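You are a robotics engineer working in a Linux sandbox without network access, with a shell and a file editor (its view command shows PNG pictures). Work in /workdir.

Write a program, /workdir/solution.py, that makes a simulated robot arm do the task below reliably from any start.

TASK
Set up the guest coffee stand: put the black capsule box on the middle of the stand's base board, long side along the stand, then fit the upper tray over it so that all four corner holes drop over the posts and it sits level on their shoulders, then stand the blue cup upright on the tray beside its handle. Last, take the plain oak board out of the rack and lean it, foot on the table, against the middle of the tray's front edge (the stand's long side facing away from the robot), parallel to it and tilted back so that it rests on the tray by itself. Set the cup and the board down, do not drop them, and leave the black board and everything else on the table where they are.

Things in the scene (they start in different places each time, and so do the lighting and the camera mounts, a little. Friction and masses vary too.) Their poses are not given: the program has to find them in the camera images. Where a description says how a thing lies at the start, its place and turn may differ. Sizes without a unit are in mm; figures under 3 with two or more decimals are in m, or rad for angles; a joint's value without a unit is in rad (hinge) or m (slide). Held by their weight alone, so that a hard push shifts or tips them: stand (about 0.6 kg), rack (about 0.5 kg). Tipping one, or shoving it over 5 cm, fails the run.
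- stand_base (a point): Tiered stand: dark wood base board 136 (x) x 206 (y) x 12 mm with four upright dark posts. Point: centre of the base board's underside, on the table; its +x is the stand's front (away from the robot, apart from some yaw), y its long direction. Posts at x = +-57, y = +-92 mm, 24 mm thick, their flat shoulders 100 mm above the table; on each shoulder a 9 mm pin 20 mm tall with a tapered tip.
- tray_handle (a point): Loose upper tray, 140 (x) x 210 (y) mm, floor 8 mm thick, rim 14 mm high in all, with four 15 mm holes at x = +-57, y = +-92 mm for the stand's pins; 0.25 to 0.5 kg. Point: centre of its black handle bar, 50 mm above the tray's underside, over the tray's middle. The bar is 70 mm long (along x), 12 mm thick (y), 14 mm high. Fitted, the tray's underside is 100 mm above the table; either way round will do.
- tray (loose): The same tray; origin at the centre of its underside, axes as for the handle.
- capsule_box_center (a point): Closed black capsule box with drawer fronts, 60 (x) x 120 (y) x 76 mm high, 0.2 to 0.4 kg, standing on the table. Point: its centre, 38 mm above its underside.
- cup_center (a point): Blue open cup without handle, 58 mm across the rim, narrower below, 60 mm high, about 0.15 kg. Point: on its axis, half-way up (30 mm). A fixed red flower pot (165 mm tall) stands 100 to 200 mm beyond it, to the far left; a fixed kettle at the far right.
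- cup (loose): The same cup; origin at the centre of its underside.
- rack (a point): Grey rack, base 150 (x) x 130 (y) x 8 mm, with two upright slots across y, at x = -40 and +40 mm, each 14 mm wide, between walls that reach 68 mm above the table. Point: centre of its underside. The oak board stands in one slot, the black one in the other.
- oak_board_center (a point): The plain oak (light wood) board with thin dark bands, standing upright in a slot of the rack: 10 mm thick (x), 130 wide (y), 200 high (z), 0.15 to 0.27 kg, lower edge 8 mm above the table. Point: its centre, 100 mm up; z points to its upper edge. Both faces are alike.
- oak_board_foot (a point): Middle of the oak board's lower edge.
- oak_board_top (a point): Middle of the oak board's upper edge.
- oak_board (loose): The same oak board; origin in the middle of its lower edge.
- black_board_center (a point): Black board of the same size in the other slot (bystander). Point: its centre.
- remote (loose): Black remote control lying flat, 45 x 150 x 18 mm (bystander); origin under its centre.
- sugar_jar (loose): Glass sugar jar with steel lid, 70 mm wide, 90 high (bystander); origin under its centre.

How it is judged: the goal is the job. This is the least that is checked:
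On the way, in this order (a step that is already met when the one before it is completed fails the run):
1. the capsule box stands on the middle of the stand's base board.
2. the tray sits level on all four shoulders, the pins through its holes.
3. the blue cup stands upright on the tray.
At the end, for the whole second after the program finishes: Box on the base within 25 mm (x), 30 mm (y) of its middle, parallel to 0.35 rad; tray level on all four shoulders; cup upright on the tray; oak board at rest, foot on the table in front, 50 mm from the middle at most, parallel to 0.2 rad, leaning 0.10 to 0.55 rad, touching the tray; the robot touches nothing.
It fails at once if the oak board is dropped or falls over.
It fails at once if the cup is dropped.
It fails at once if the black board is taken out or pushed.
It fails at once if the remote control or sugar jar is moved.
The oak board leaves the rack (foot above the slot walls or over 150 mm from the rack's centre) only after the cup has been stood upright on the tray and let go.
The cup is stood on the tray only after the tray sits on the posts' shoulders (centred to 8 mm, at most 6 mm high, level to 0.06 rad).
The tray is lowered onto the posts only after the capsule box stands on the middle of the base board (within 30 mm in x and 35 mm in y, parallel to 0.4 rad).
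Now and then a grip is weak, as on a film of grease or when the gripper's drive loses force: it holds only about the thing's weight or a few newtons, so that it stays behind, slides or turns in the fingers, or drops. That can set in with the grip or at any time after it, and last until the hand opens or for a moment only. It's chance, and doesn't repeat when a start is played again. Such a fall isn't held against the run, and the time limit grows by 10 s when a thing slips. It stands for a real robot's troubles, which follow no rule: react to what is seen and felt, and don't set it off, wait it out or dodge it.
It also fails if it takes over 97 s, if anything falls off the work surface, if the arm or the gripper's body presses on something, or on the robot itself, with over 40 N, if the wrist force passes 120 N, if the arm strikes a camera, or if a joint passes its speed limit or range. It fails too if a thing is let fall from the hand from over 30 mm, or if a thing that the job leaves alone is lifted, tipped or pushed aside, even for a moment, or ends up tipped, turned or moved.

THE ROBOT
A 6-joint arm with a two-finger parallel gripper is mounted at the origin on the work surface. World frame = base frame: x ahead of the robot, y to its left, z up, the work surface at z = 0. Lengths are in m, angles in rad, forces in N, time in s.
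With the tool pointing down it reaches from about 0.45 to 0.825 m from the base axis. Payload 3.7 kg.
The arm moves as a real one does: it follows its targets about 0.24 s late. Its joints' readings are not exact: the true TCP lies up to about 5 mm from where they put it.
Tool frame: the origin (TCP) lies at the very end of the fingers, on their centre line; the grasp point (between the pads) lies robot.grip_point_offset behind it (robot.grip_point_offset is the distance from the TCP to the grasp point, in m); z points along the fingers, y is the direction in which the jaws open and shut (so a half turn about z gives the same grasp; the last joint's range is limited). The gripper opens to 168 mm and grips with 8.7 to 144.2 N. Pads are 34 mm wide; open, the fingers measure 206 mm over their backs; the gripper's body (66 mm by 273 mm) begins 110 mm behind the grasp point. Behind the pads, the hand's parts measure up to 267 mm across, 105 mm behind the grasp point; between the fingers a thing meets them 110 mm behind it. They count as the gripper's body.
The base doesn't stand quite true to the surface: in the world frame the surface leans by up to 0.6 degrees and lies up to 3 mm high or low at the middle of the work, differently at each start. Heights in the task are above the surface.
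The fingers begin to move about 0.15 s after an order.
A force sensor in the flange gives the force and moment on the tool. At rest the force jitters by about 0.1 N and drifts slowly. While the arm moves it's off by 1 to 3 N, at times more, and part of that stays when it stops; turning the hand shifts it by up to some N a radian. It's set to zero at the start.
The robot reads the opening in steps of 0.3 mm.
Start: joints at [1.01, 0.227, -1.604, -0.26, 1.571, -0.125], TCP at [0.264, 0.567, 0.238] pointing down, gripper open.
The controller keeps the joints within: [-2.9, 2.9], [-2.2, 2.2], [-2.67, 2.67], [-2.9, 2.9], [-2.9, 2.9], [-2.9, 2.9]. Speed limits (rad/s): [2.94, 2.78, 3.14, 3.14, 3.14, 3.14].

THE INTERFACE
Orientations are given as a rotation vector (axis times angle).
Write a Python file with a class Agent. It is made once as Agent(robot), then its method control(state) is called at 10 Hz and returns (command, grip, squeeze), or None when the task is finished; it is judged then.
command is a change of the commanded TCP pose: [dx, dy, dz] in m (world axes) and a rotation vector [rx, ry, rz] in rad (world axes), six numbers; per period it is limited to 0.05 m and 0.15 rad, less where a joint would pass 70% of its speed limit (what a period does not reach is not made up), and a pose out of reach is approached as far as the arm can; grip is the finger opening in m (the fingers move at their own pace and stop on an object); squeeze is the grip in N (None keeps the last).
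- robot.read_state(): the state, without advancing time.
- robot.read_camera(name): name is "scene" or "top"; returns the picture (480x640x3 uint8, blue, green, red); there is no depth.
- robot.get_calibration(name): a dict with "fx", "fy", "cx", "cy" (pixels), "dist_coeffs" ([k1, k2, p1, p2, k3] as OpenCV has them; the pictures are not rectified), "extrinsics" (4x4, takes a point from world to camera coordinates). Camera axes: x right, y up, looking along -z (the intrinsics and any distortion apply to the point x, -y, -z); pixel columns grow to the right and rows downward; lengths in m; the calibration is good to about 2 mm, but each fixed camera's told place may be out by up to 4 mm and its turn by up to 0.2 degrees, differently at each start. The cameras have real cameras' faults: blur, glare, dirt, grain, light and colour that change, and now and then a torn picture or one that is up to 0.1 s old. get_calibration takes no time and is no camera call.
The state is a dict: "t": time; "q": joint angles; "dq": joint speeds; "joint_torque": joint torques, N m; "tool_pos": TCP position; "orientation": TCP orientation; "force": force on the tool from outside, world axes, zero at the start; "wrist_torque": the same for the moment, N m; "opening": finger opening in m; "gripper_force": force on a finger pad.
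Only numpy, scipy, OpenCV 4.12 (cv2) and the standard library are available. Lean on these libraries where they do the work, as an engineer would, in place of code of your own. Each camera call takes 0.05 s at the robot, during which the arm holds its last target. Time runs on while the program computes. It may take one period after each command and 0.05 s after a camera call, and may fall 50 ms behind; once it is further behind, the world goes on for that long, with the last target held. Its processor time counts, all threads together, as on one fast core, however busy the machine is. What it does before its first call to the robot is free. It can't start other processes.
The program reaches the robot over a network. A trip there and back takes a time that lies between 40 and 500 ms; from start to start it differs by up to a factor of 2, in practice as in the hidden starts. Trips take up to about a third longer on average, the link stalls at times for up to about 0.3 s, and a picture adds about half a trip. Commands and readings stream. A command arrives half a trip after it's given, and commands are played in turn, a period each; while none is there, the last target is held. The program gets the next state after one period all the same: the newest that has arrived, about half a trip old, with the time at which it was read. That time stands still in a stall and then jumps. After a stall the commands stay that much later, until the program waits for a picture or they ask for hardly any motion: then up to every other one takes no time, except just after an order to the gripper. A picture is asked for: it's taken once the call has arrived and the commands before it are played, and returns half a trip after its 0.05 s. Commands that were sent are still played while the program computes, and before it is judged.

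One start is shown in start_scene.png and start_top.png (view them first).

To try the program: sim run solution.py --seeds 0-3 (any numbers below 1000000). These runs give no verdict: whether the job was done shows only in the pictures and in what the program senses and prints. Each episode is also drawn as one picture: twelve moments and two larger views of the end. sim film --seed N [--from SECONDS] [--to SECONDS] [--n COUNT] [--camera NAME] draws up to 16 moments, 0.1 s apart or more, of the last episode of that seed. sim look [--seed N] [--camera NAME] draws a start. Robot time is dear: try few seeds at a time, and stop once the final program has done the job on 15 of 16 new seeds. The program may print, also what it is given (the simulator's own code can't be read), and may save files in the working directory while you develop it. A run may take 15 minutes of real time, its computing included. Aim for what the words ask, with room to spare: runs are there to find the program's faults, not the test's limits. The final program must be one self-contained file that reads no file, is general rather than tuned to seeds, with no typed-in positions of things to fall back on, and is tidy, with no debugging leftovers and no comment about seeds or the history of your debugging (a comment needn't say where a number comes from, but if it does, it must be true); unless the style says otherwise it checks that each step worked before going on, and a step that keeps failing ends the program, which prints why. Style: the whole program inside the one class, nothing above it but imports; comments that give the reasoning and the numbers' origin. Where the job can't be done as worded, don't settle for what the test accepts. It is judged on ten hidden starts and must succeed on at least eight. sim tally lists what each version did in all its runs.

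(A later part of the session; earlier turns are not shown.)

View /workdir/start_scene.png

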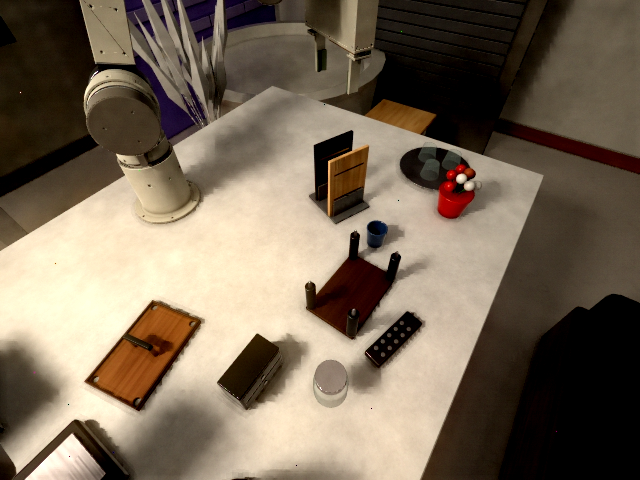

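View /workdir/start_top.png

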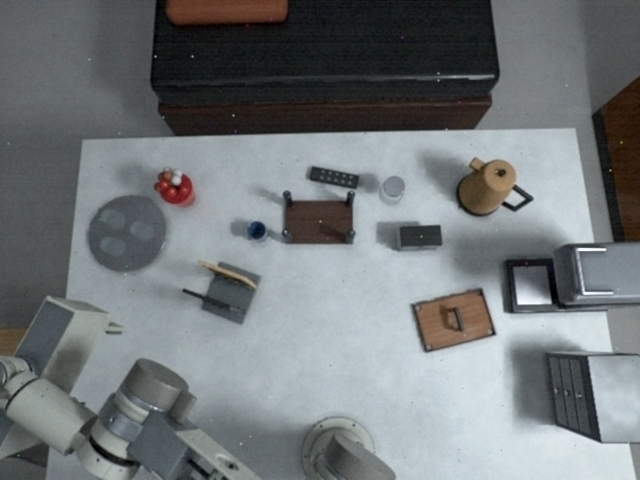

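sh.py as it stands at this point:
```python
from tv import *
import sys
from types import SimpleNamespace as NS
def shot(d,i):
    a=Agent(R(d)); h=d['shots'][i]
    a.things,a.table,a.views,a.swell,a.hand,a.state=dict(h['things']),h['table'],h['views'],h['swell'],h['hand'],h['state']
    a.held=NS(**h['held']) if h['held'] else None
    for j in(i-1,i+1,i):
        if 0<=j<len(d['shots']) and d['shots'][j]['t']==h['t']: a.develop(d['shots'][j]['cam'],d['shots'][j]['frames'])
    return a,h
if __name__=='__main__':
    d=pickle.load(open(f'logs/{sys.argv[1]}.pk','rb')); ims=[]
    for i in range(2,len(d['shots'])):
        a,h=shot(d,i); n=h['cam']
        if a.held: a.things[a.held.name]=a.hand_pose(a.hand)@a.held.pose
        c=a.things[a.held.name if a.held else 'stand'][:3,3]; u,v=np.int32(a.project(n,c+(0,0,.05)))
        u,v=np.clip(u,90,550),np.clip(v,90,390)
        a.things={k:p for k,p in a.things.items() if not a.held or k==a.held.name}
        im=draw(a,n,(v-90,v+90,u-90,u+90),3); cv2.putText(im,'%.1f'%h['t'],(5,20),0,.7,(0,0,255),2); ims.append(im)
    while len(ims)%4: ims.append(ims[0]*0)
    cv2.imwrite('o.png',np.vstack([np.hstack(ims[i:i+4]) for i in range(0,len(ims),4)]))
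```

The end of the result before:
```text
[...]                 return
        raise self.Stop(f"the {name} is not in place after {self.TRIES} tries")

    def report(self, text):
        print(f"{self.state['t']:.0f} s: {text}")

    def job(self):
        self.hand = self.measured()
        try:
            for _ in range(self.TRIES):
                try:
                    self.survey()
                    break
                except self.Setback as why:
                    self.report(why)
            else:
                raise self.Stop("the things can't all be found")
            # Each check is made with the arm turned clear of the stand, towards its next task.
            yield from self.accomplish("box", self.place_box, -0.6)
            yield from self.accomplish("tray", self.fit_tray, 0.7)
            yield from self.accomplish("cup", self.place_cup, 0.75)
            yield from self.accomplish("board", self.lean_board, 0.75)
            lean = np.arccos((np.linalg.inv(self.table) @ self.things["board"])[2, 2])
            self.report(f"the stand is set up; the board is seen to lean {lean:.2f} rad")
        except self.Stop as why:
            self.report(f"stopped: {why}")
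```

```bash
cd /workdir && cat > ver6.py <<'E'
from sh import *
for k in sys.argv[1:]:
    d=pickle.load(open(f'logs/{k}.pk','rb')); S=d['shots']
    idx=[i for i in range(2,len(S)) if S[i]['cam']=='top' and not S[i]['held']]
    I=[i for i in idx if 'cup' in S[i]['things'] and np.hypot(*(S[i]['things']['cup'][:2,3]-S[i]['things']['stand'][:2,3]))>.08]
    for j in I[:2]:
        b,_=shot(d,j); tr=b.things.pop('cup'); b.last_hold=np.r_[tr[:3,3],0,0]
        n=b.find('cup',b.area(b.last_hold,0,.2))
        print(k,j,'hand',np.round(b.hand,2),'cup',np.round(tr[:2,3],3),'err',round(np.hypot(*(n.pose[:2,3]-tr[:2,3]))*1000),'found',round(n.found,2),'scan',round(b.scan('cup',[n.pose],b.table,0,0).score,2))
E
M=v5 python3 ver6.py 15241 25952 9879 2472 28747
```

```text
15241 3 hand [0.56 0.13 0.26 0.23 0.  ] cup [0.657 0.24 ] err 0 found 0.83 scan 1.25
15241 5 hand [0.58 0.05 0.26 0.08 0.  ] cup [0.657 0.24 ] err 0 found 0.64 scan 1.33
25952 3 hand [0.55 0.19 0.26 0.33 0.  ] cup [0.621 0.239] err 2 found 0.9 scan 1.48
25952 5 hand [0.57 0.09 0.26 0.15 0.  ] cup [0.621 0.239] err 2 found 0.88 scan 1.47
9879 3 hand [ 0.48 -0.33  0.26 -2.67  0.  ] cup [0.68 0.17] err 0 found 0.59 scan 1.53
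9879 7 hand [0.46 0.35 0.26 0.14 0.  ] cup [0.68 0.17] err 0 found 0.62 scan 1.81
2472 3 hand [ 0.48 -0.33  0.26 -2.13  0.  ] cup [0.558 0.188] err 4 found 0.48 scan 1.77
2472 7 hand [0.46 0.35 0.26 0.69 0.  ] cup [0.558 0.188] err 2 found 0.54 scan 1.88
28747 3 hand [ 0.48 -0.33  0.26 -0.6   0.  ] cup [0.531 0.319] err 1 found 0.72 scan 1.84
28747 7 hand [0.44 0.37 0.26 0.7  0.  ] cup [0.531 0.319] err 1 found 0.72 scan 1.85
```

```bash
cd /workdir && python3 - <<'E'
s=open('v5.py').read()
old="""            if found > 0.35:
                results.append(result)
"""
new="""            if found > 0.35:
                result.score += max(found - 0.5, 0)  # a sharp outline makes up for a faded tint
                results.append(result)
"""
assert old in s
open('v5.py','w').write(s.replace(old,new))
E
M=v5 python3 ver5.py 28747 60449 81302 17936 38672 9879 88176 86792 7602 2472 64327 51503 66144 15241 25952
```

```text
28747 | box goal 3 | box start 0 | cup goal 3 | cup start 0
60449 | box goal 5 | box start 0 | cup goal 4 | cup start 5 | board goal 4 | board start 3
81302 | box goal 0 | box start 0 | cup goal 3 | cup start 2 | board goal 17 | board start 3
17936 | box goal 0 | box start 0 | cup goal 3 | cup start 0 | board goal 3 | board start 3
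38672 | box goal 0 | box start 0 | cup goal 4 | cup start 0 | board goal 4 | board start 3
9879 | box goal 44 LYING | box start 0 | cup goal 9 | cup start 0 | board goal 3 | board start 0
88176 | box goal 4 | box start 0 | cup goal 4 | cup start 0 | board goal 0 | board start 0
86792 | box goal 4 | box start 0 | cup goal 3 | cup start 0 | board goal 0 | board start 3
7602 | box goal 0 | box start 0 | cup goal 8 | cup start 0 | board goal 8 | board start 3
2472 | box goal 120 LYING | box start 0 | cup goal 1 | cup start 1 | board goal 4 | board start 0
64327 | box goal 5 | box start 0 | cup goal 4 | cup start 0 | board goal 0 | board start 7
51503 | box goal 5 | box start 3 | cup goal 4 | cup start 0 | board goal 4 | board start 0
66144 | box goal 5 | box start 0 | cup goal 3 | cup start 0 | board goal 4 | board start 0
15241 | box goal 5 | box start 9 | cup goal 1 | cup start 0 | board goal 0 | board start 3
25952 | box goal 3 | box start 2 | cup goal 3 | cup start 2 | board goal 2 | board start 3
```

```bash
cd /workdir && cp v5.py solution.py && sim run solution.py --seeds 115 && sim run solution.py --seeds 200-207
```

```text
seed 115: ran (67.02 s, 1.89 s of it while the program computed)
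  peaks (forces smoothed over 0.04 s; joint_speed as a share of its limit): {'wrist_N': 21.43, 'joint_speed': 0.57}
  printed:
    18 s: the box is in place
    34 s: the tray is in place
    46 s: the cup is in place
    64 s: the board is in place
    64 s: the stand is set up; the board is seen to lean 0.28 rad
seed 115 drawn, picture: /workdir/pics/film_66_115.png
1 run
seed 200: ran (63.43 s, 1.7 s of it while the program computed)
  peaks (forces smoothed over 0.04 s; joint_speed as a share of its limit): {'wrist_N': 44.78, 'joint_speed': 0.57}
  printed:
    17 s: the box is in place
    32 s: the tray is in place
    43 s: the cup is in place
    61 s: the board is in place
    61 s: the stand is set up; the board is seen to lean 0.25 rad
seed 201: ran (63.98 s, 1.79 s of it while the program computed)
  peaks (forces smoothed over 0.04 s; joint_speed as a share of its limit): {'wrist_N': 38.02, 'joint_speed': 0.51}
  printed:
    17 s: the box is in place
    32 s: the tray is in place
    43 s: the cup is in place
    62 s: the board is in place
    62 s: the stand is set up; the board is seen to lean 0.28 rad
seed 202: ran (81.35 s, 2.21 s of it while the program computed)
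  peaks (forces smoothed over 0.04 s; joint_speed as a share of its limit): {'wrist_N': 43.92, 'joint_speed': 0.52}
  printed:
    17 s: the box is in place
    32 s: the tray is in place
    38 s: the grip on the cup is weak
    60 s: the cup is in place
    79 s: the board is in place
    79 s: the stand is set up; the board is seen to lean 0.28 rad
seed 203: ran (68.18 s, 2.01 s of it while the program computed)
  peaks (forces smoothed over 0.04 s; joint_speed as a share of its limit): {'wrist_N': 47.63, 'joint_speed': 0.52}
  printed:
    19 s: the box is in place
    34 s: the tray is in place
    47 s: the cup is in place
    66 s: the board is in place
    66 s: the stand is set up; the board is seen to lean 0.18 rad
seed 204: ran (66.0 s, 1.64 s of it while the program computed)
  peaks (forces smoothed over 0.04 s; joint_speed as a share of its limit): {'wrist_N': 24.95, 'joint_speed': 0.52}
  printed:
    17 s: the box is in place
    33 s: the tray is in place
    45 s: the cup is in place
    63 s: the board is in place
    63 s: the stand is set up; the board is seen to lean 0.29 rad
seed 205: ran (74.25 s, 1.82 s of it while the program computed)
  peaks (forces smoothed over 0.04 s; joint_speed as a share of its limit): {'wrist_N': 19.82, 'joint_speed': 0.53}
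  printed:
    17 s: the box is in place
    32 s: the tray is in place
    46 s: the cup is in place
    50 s: the grip on the board is weak
    72 s: the board is in place
    72 s: the stand is set up; the board is seen to lean 0.29 rad
seed 206: ran (64.8 s, 1.81 s of it while the program computed)
  peaks (forces smoothed over 0.04 s; joint_speed as a share of its limit): {'wrist_N': 49.14, 'joint_speed': 0.55}
  printed:
    17 s: the box is in place
    33 s: the tray is in place
    46 s: the cup is in place
    62 s: the board is in place
    62 s: the stand is set up; the board is seen to lean 0.28 rad
seed 207: ran (73.79 s, 2.11 s of it while the program computed)
  peaks (forces smoothed over 0.04 s; joint_speed as a share of its limit): {'wrist_N': 44.85, 'joint_speed': 0.56}
  printed:
    9 s: the box slipped out of the fingers
    26 s: the box is in place
    42 s: the tray is in place
    54 s: the cup is in place
    71 s: the board is in place
    71 s: the stand is set up; the board is seen to lean 0.25 rad
seed 200 drawn, picture: /workdir/pics/film_74_200.png
seed 201 drawn, picture: /workdir/pics/film_74_201.png
seed 202 drawn, picture: /workdir/pics/film_74_202.png
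seed 203 drawn, picture: /workdir/pics/film_74_203.png
seed 204 drawn, picture: /workdir/pics/film_74_204.png
seed 205 drawn, picture: /workdir/pics/film_74_205.png
seed 206 drawn, picture: /workdir/pics/film_74_206.png
seed 207 drawn, picture: /workdir/pics/film_74_207.png
8 run
```

```bash
cd /workdir && sim run solution.py --seeds 208-215; sim tally | tail -40
python3 - <<'E'
import cv2,glob,numpy as np
for n,seeds in enumerate((range(200,208),range(208,216))):
    ims=[]
    for s in seeds:
        im=cv2.imread(sorted(glob.glob(f'pics/film_*_{s}.png'))[-1])[675:]
        im=cv2.resize(im,None,fx=.75,fy=.75,interpolation=cv2.INTER_AREA); cv2.putText(im,str(s),(5,50),0,1,(0,0,255),2); ims.append(im)
    cv2.imwrite(f'o{n}.png',np.vstack([np.hstack(ims[i:i+2]) for i in range(0,8,2)]))
E
```

```text
seed 208: ran (69.51 s, 1.98 s of it while the program computed)
  peaks (forces smoothed over 0.04 s; joint_speed as a share of its limit): {'wrist_N': 33.6, 'joint_speed': 0.57}
  printed:
    19 s: the box is in place
    36 s: the tray is in place
    49 s: the cup is in place
    67 s: the board is in place
    67 s: the stand is set up; the board is seen to lean 0.28 rad
seed 209: ran (69.59 s, 1.74 s of it while the program computed)
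  peaks (forces smoothed over 0.04 s; joint_speed as a share of its limit): {'wrist_N': 16.52, 'joint_speed': 0.51}
  printed:
    16 s: the box is in place
    31 s: the tray is in place
    42 s: the cup is in place
    46 s: the grip on the board is weak
    67 s: the board is in place
    67 s: the stand is set up; the board is seen to lean 0.25 rad
seed 210: ran (63.24 s, 1.88 s of it while the program computed)
  peaks (forces smoothed over 0.04 s; joint_speed as a share of its limit): {'wrist_N': 40.17, 'joint_speed': 0.59}
  printed:
    18 s: the box is in place
    33 s: the tray is in place
    45 s: the cup is in place
    61 s: the board is in place
    61 s: the stand is set up; the board is seen to lean 0.27 rad
seed 211: ran (76.18 s, 2.15 s of it while the program computed)
  peaks (forces smoothed over 0.04 s; joint_speed as a share of its limit): {'wrist_N': 26.03, 'joint_speed': 0.58}
  printed:
    18 s: the box is in place
    33 s: the tray is in place
    39 s: the grip on the cup is weak
    56 s: the cup is in place
    74 s: the board is in place
    74 s: the stand is set up; the board is seen to lean 0.28 rad
seed 212: ran (67.99 s, 1.82 s of it while the program computed)
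  peaks (forces smoothed over 0.04 s; joint_speed as a share of its limit): {'wrist_N': 18.98, 'joint_speed': 0.55}
  printed:
    18 s: the box is in place
    34 s: the tray is in place
    47 s: the cup is in place
    65 s: the board is in place
    65 s: the stand is set up; the board is seen to lean 0.16 rad
seed 213: ran (63.97 s, 1.38 s of it while the program computed)
  peaks (forces smoothed over 0.04 s; joint_speed as a share of its limit): {'wrist_N': 28.4, 'joint_speed': 0.55}
  printed:
    16 s: the box is in place
    31 s: the tray is in place
    43 s: the cup is in place
    62 s: the board is in place
    62 s: the stand is set up; the board is seen to lean 0.27 rad
seed 214: ran (65.85 s, 1.98 s of it while the program computed)
  peaks (forces smoothed over 0.04 s; joint_speed as a share of its limit): {'wrist_N': 43.62, 'joint_speed': 0.51}
  printed:
    19 s: the box is in place
    34 s: the tray is in place
    47 s: the cup is in place
    63 s: the board is in place
    63 s: the stand is set up; the board is seen to lean 0.28 rad
seed 215: ran (80.63 s, 2.22 s of it while the program computed)
  peaks (forces smoothed over 0.04 s; joint_speed as a share of its limit): {'wrist_N': 35.33, 'joint_speed': 0.52}
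  printed:
    18 s: the box is in place
    33 s: the tray is in place
    39 s: the grip on the cup is weak
    61 s: the cup is in place
    78 s: the board is in place
    78 s: the stand is set up; the board is seen to lean 0.31 rad
seed 208 drawn, picture: /workdir/pics/film_82_208.png
seed 209 drawn, picture: /workdir/pics/film_82_209.png
seed 210 drawn, picture: /workdir/pics/film_82_210.png
seed 211 drawn, picture: /workdir/pics/film_82_211.png
seed 212 drawn, picture: /workdir/pics/film_82_212.png
seed 213 drawn, picture: /workdir/pics/film_82_213.png
seed 214 drawn, picture: /workdir/pics/film_82_214.png
seed 215 drawn, picture: /workdir/pics/film_82_215.png
8 run
versions 1-1: 4 runs
version 2, grab.py: 20 runs, on seeds 4-23; peak wrist force 0 N, highest fall 0 mm, largest shift of a thing to be left alone 0 mm
version 3, dev.py: 1 runs, on seeds 0; peak wrist force 42 N, highest fall 0 mm, largest shift of a thing to be left alone 0 mm
version 4, dev.py: 3 runs, on seeds 0-2; peak wrist force 76 N, highest fall 0 mm, largest shift of a thing to be left alone 0 mm
version 5, dev.py: 2 runs, on seeds 19-20; peak wrist force 41 N, highest fall 0 mm, largest shift of a thing to be left alone 0 mm
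version 6, dev.py: 8 runs, on seeds 7-14; peak wrist force 48 N, highest fall 3 mm, largest shift of a thing to be left alone 0 mm
version 7, dev.py: 3 runs, on seeds 4-6; peak wrist force 28 N, highest fall 152 mm, largest shift of a thing to be left alone 0 mm
version 8, dev.py: 3 runs, on seeds 4-6; peak wrist force 51 N, highest fall 152 mm, largest shift of a thing to be left alone 0 mm
version 9, dev.py: 2 runs, on seeds 15-16; peak wrist force 122 N, highest fall 177 mm, largest shift of a thing to be left alone 0 mm
version 10, dev.py: 2 runs, on seeds 15-16; peak wrist force 48 N, highest fall 52 mm, largest shift of a thing to be left alone 0 mm
version 11, solution.py: 16 runs, on seeds 100-115; peak wrist force 51 N, highest fall 0 mm, largest shift of a thing to be left alone 0 mm
version 12, dev.py: 1 runs, on seeds 115; peak wrist force 29 N, highest fall 0 mm, largest shift of a thing to be left alone 0 mm
version 13, solution.py as it stands: 17 runs, on seeds 115,200-215; peak wrist force 49 N, highest fall 1 mm, largest shift of a thing to be left alone 0 mm
```

View /workdir/o0.png

View /workdir/o1.png

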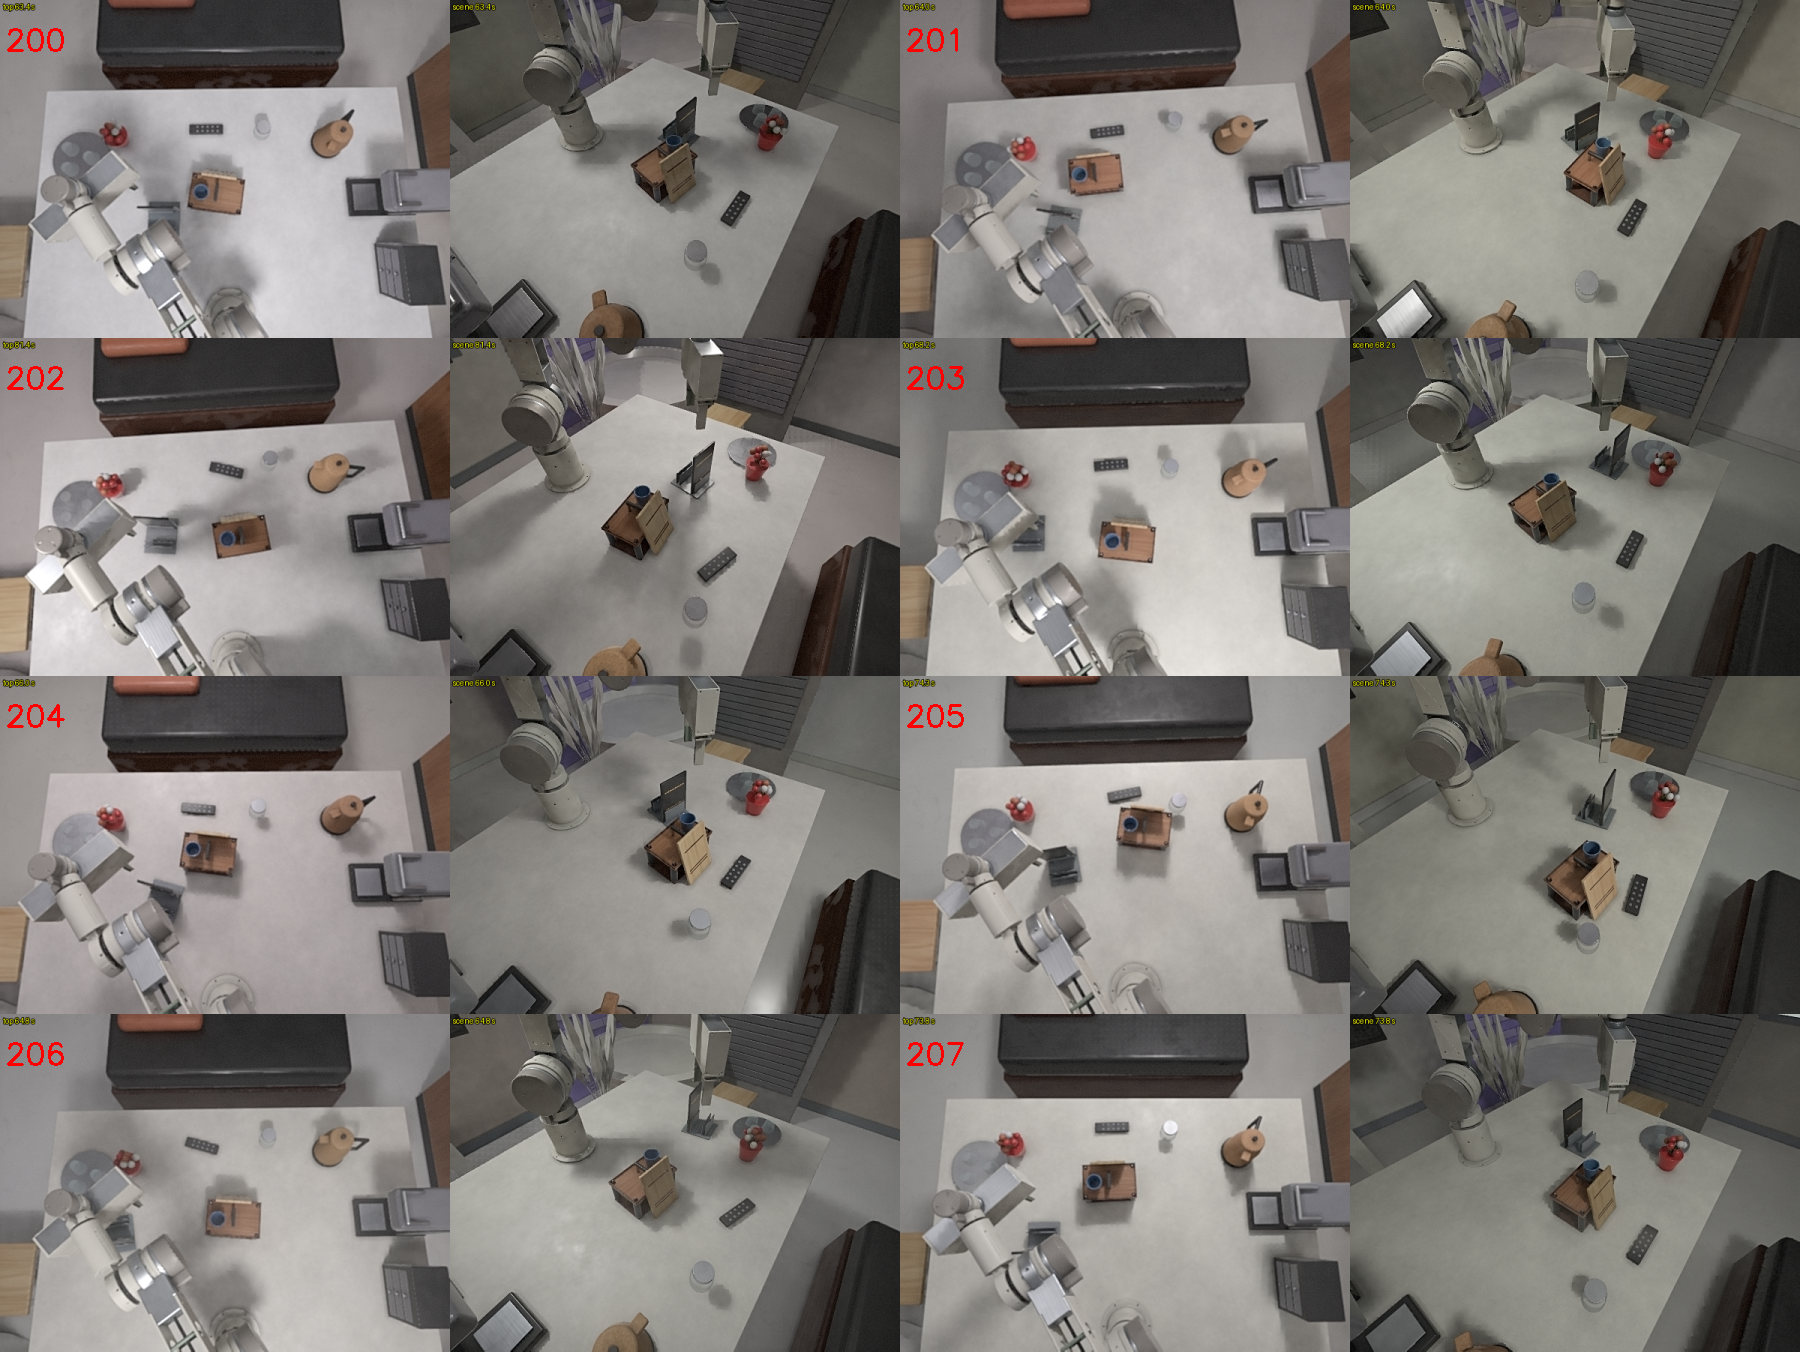

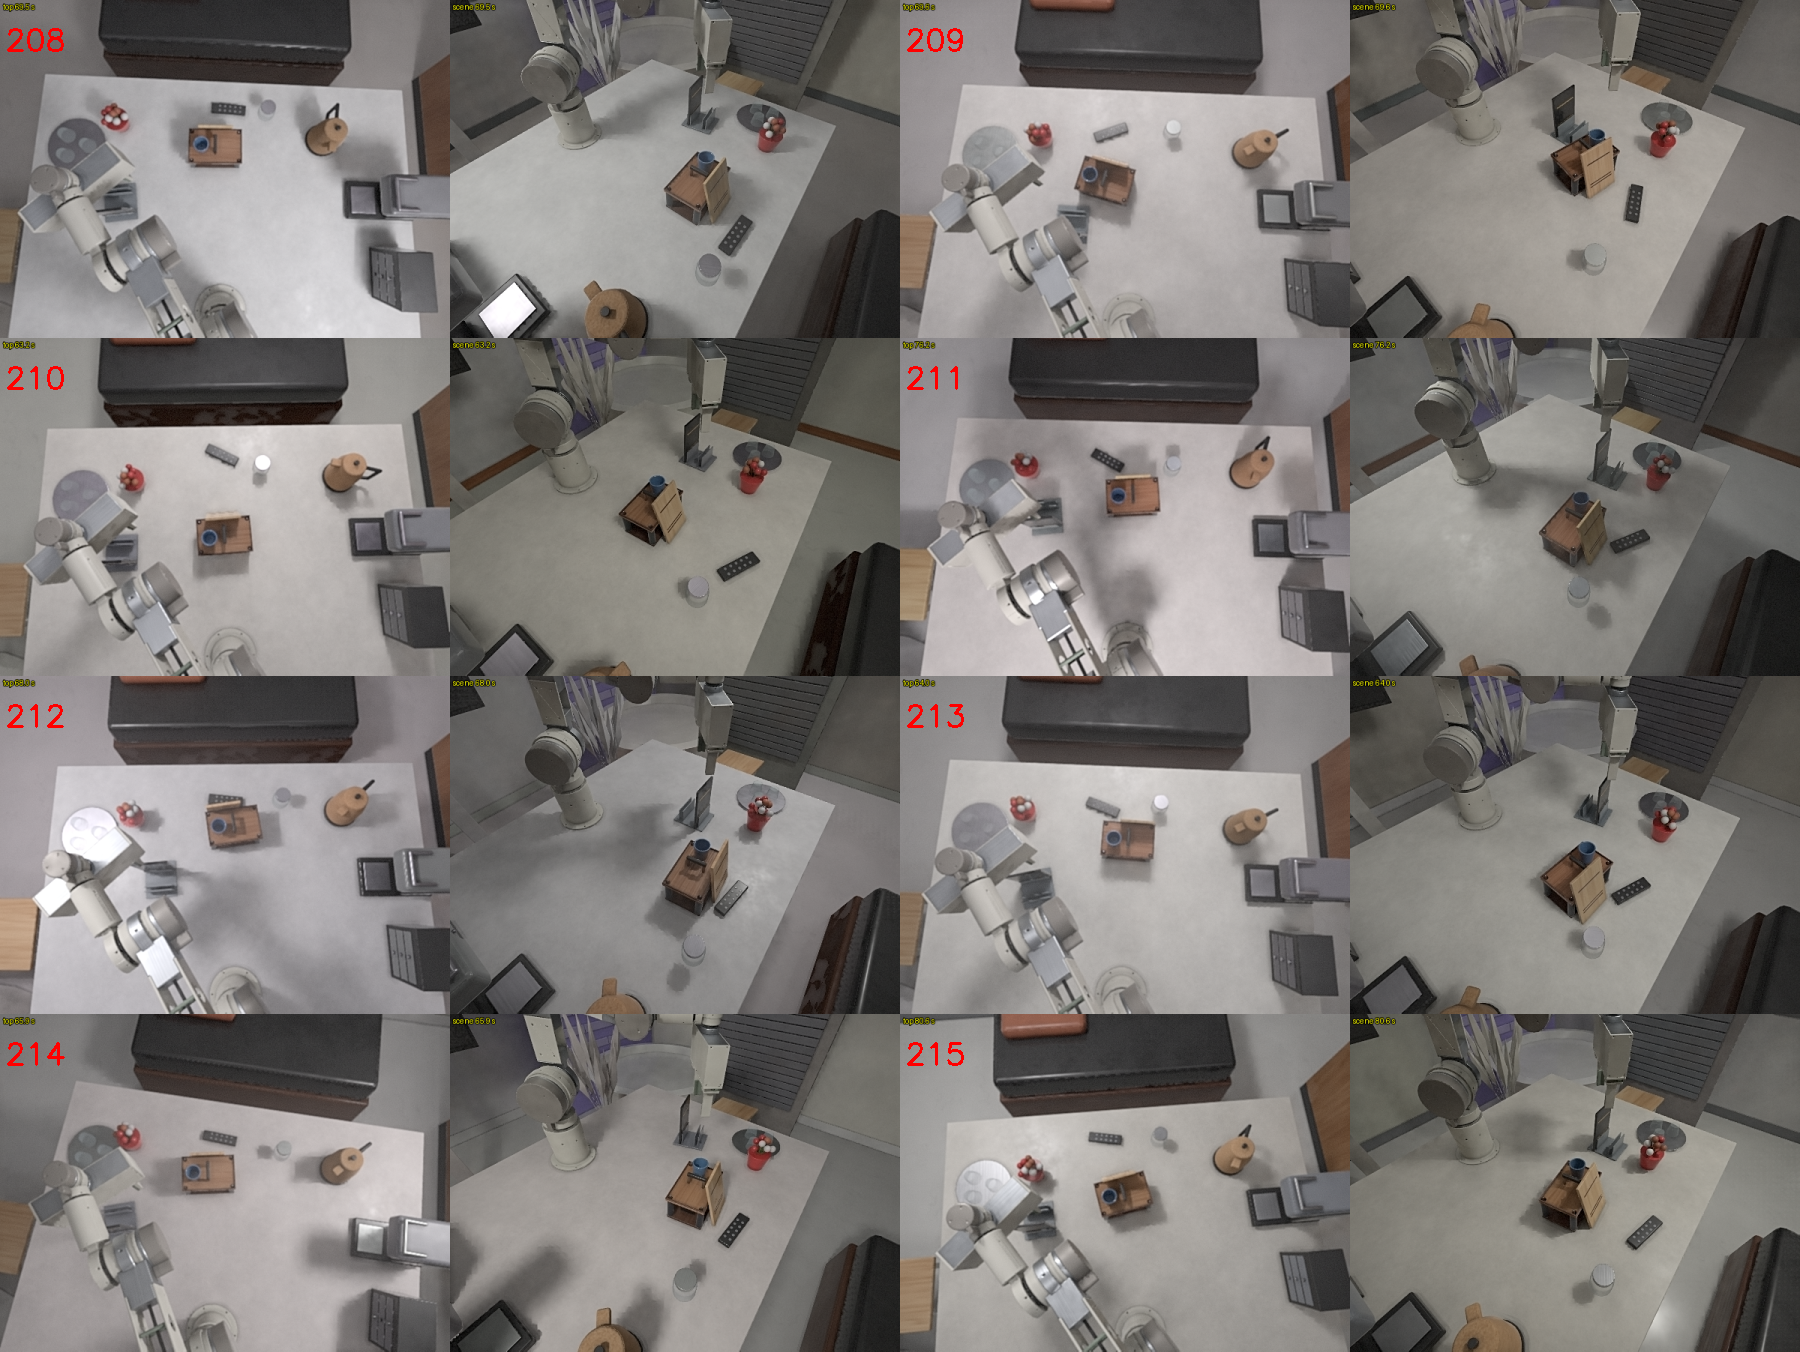

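```bash
cd /workdir && python3 - <<'E'
import cv2,glob,numpy as np
rows=[]
for s,(tx,ty),(sx,sy) in ((203,(302,268),(858,226)),(212,(312,198),(935,268)),(206,(311,270),(860,228))):
    im=cv2.imread(sorted(glob.glob(f'pics/film_*_{s}.png'))[-1])[675:]
    r=np.hstack([cv2.resize(im[y-65:y+65,x-75:x+75],None,fx=3.5,fy=3.5,interpolation=cv2.INTER_CUBIC) for x,y in((tx,ty),(sx,sy))])
    cv2.putText(r,str(s),(5,30),0,1,(0,0,255),2); rows.append(r)
cv2.imwrite('o.png',np.vstack(rows))
E
cmp v5.py solution.py; awk 'length>120' solution.py | wc -l; grep -n -i -E "seed|debug|open\(|pickle" solution.py; python3 -m pyflakes solution.py 2>&1 | head
```

View /workdir/o.png

```text
0
```

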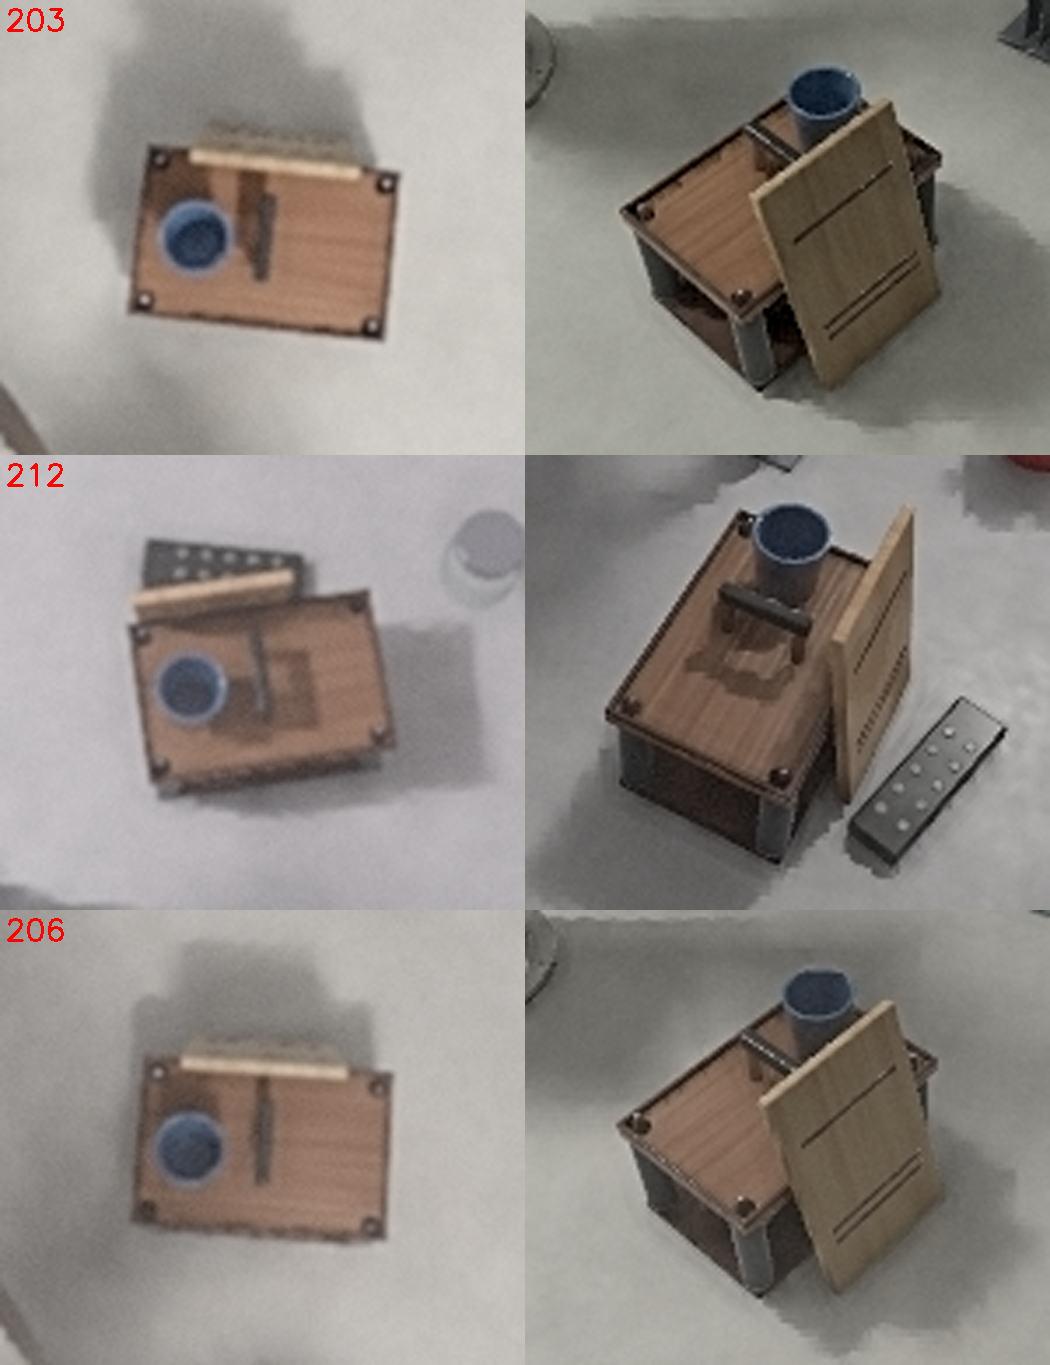

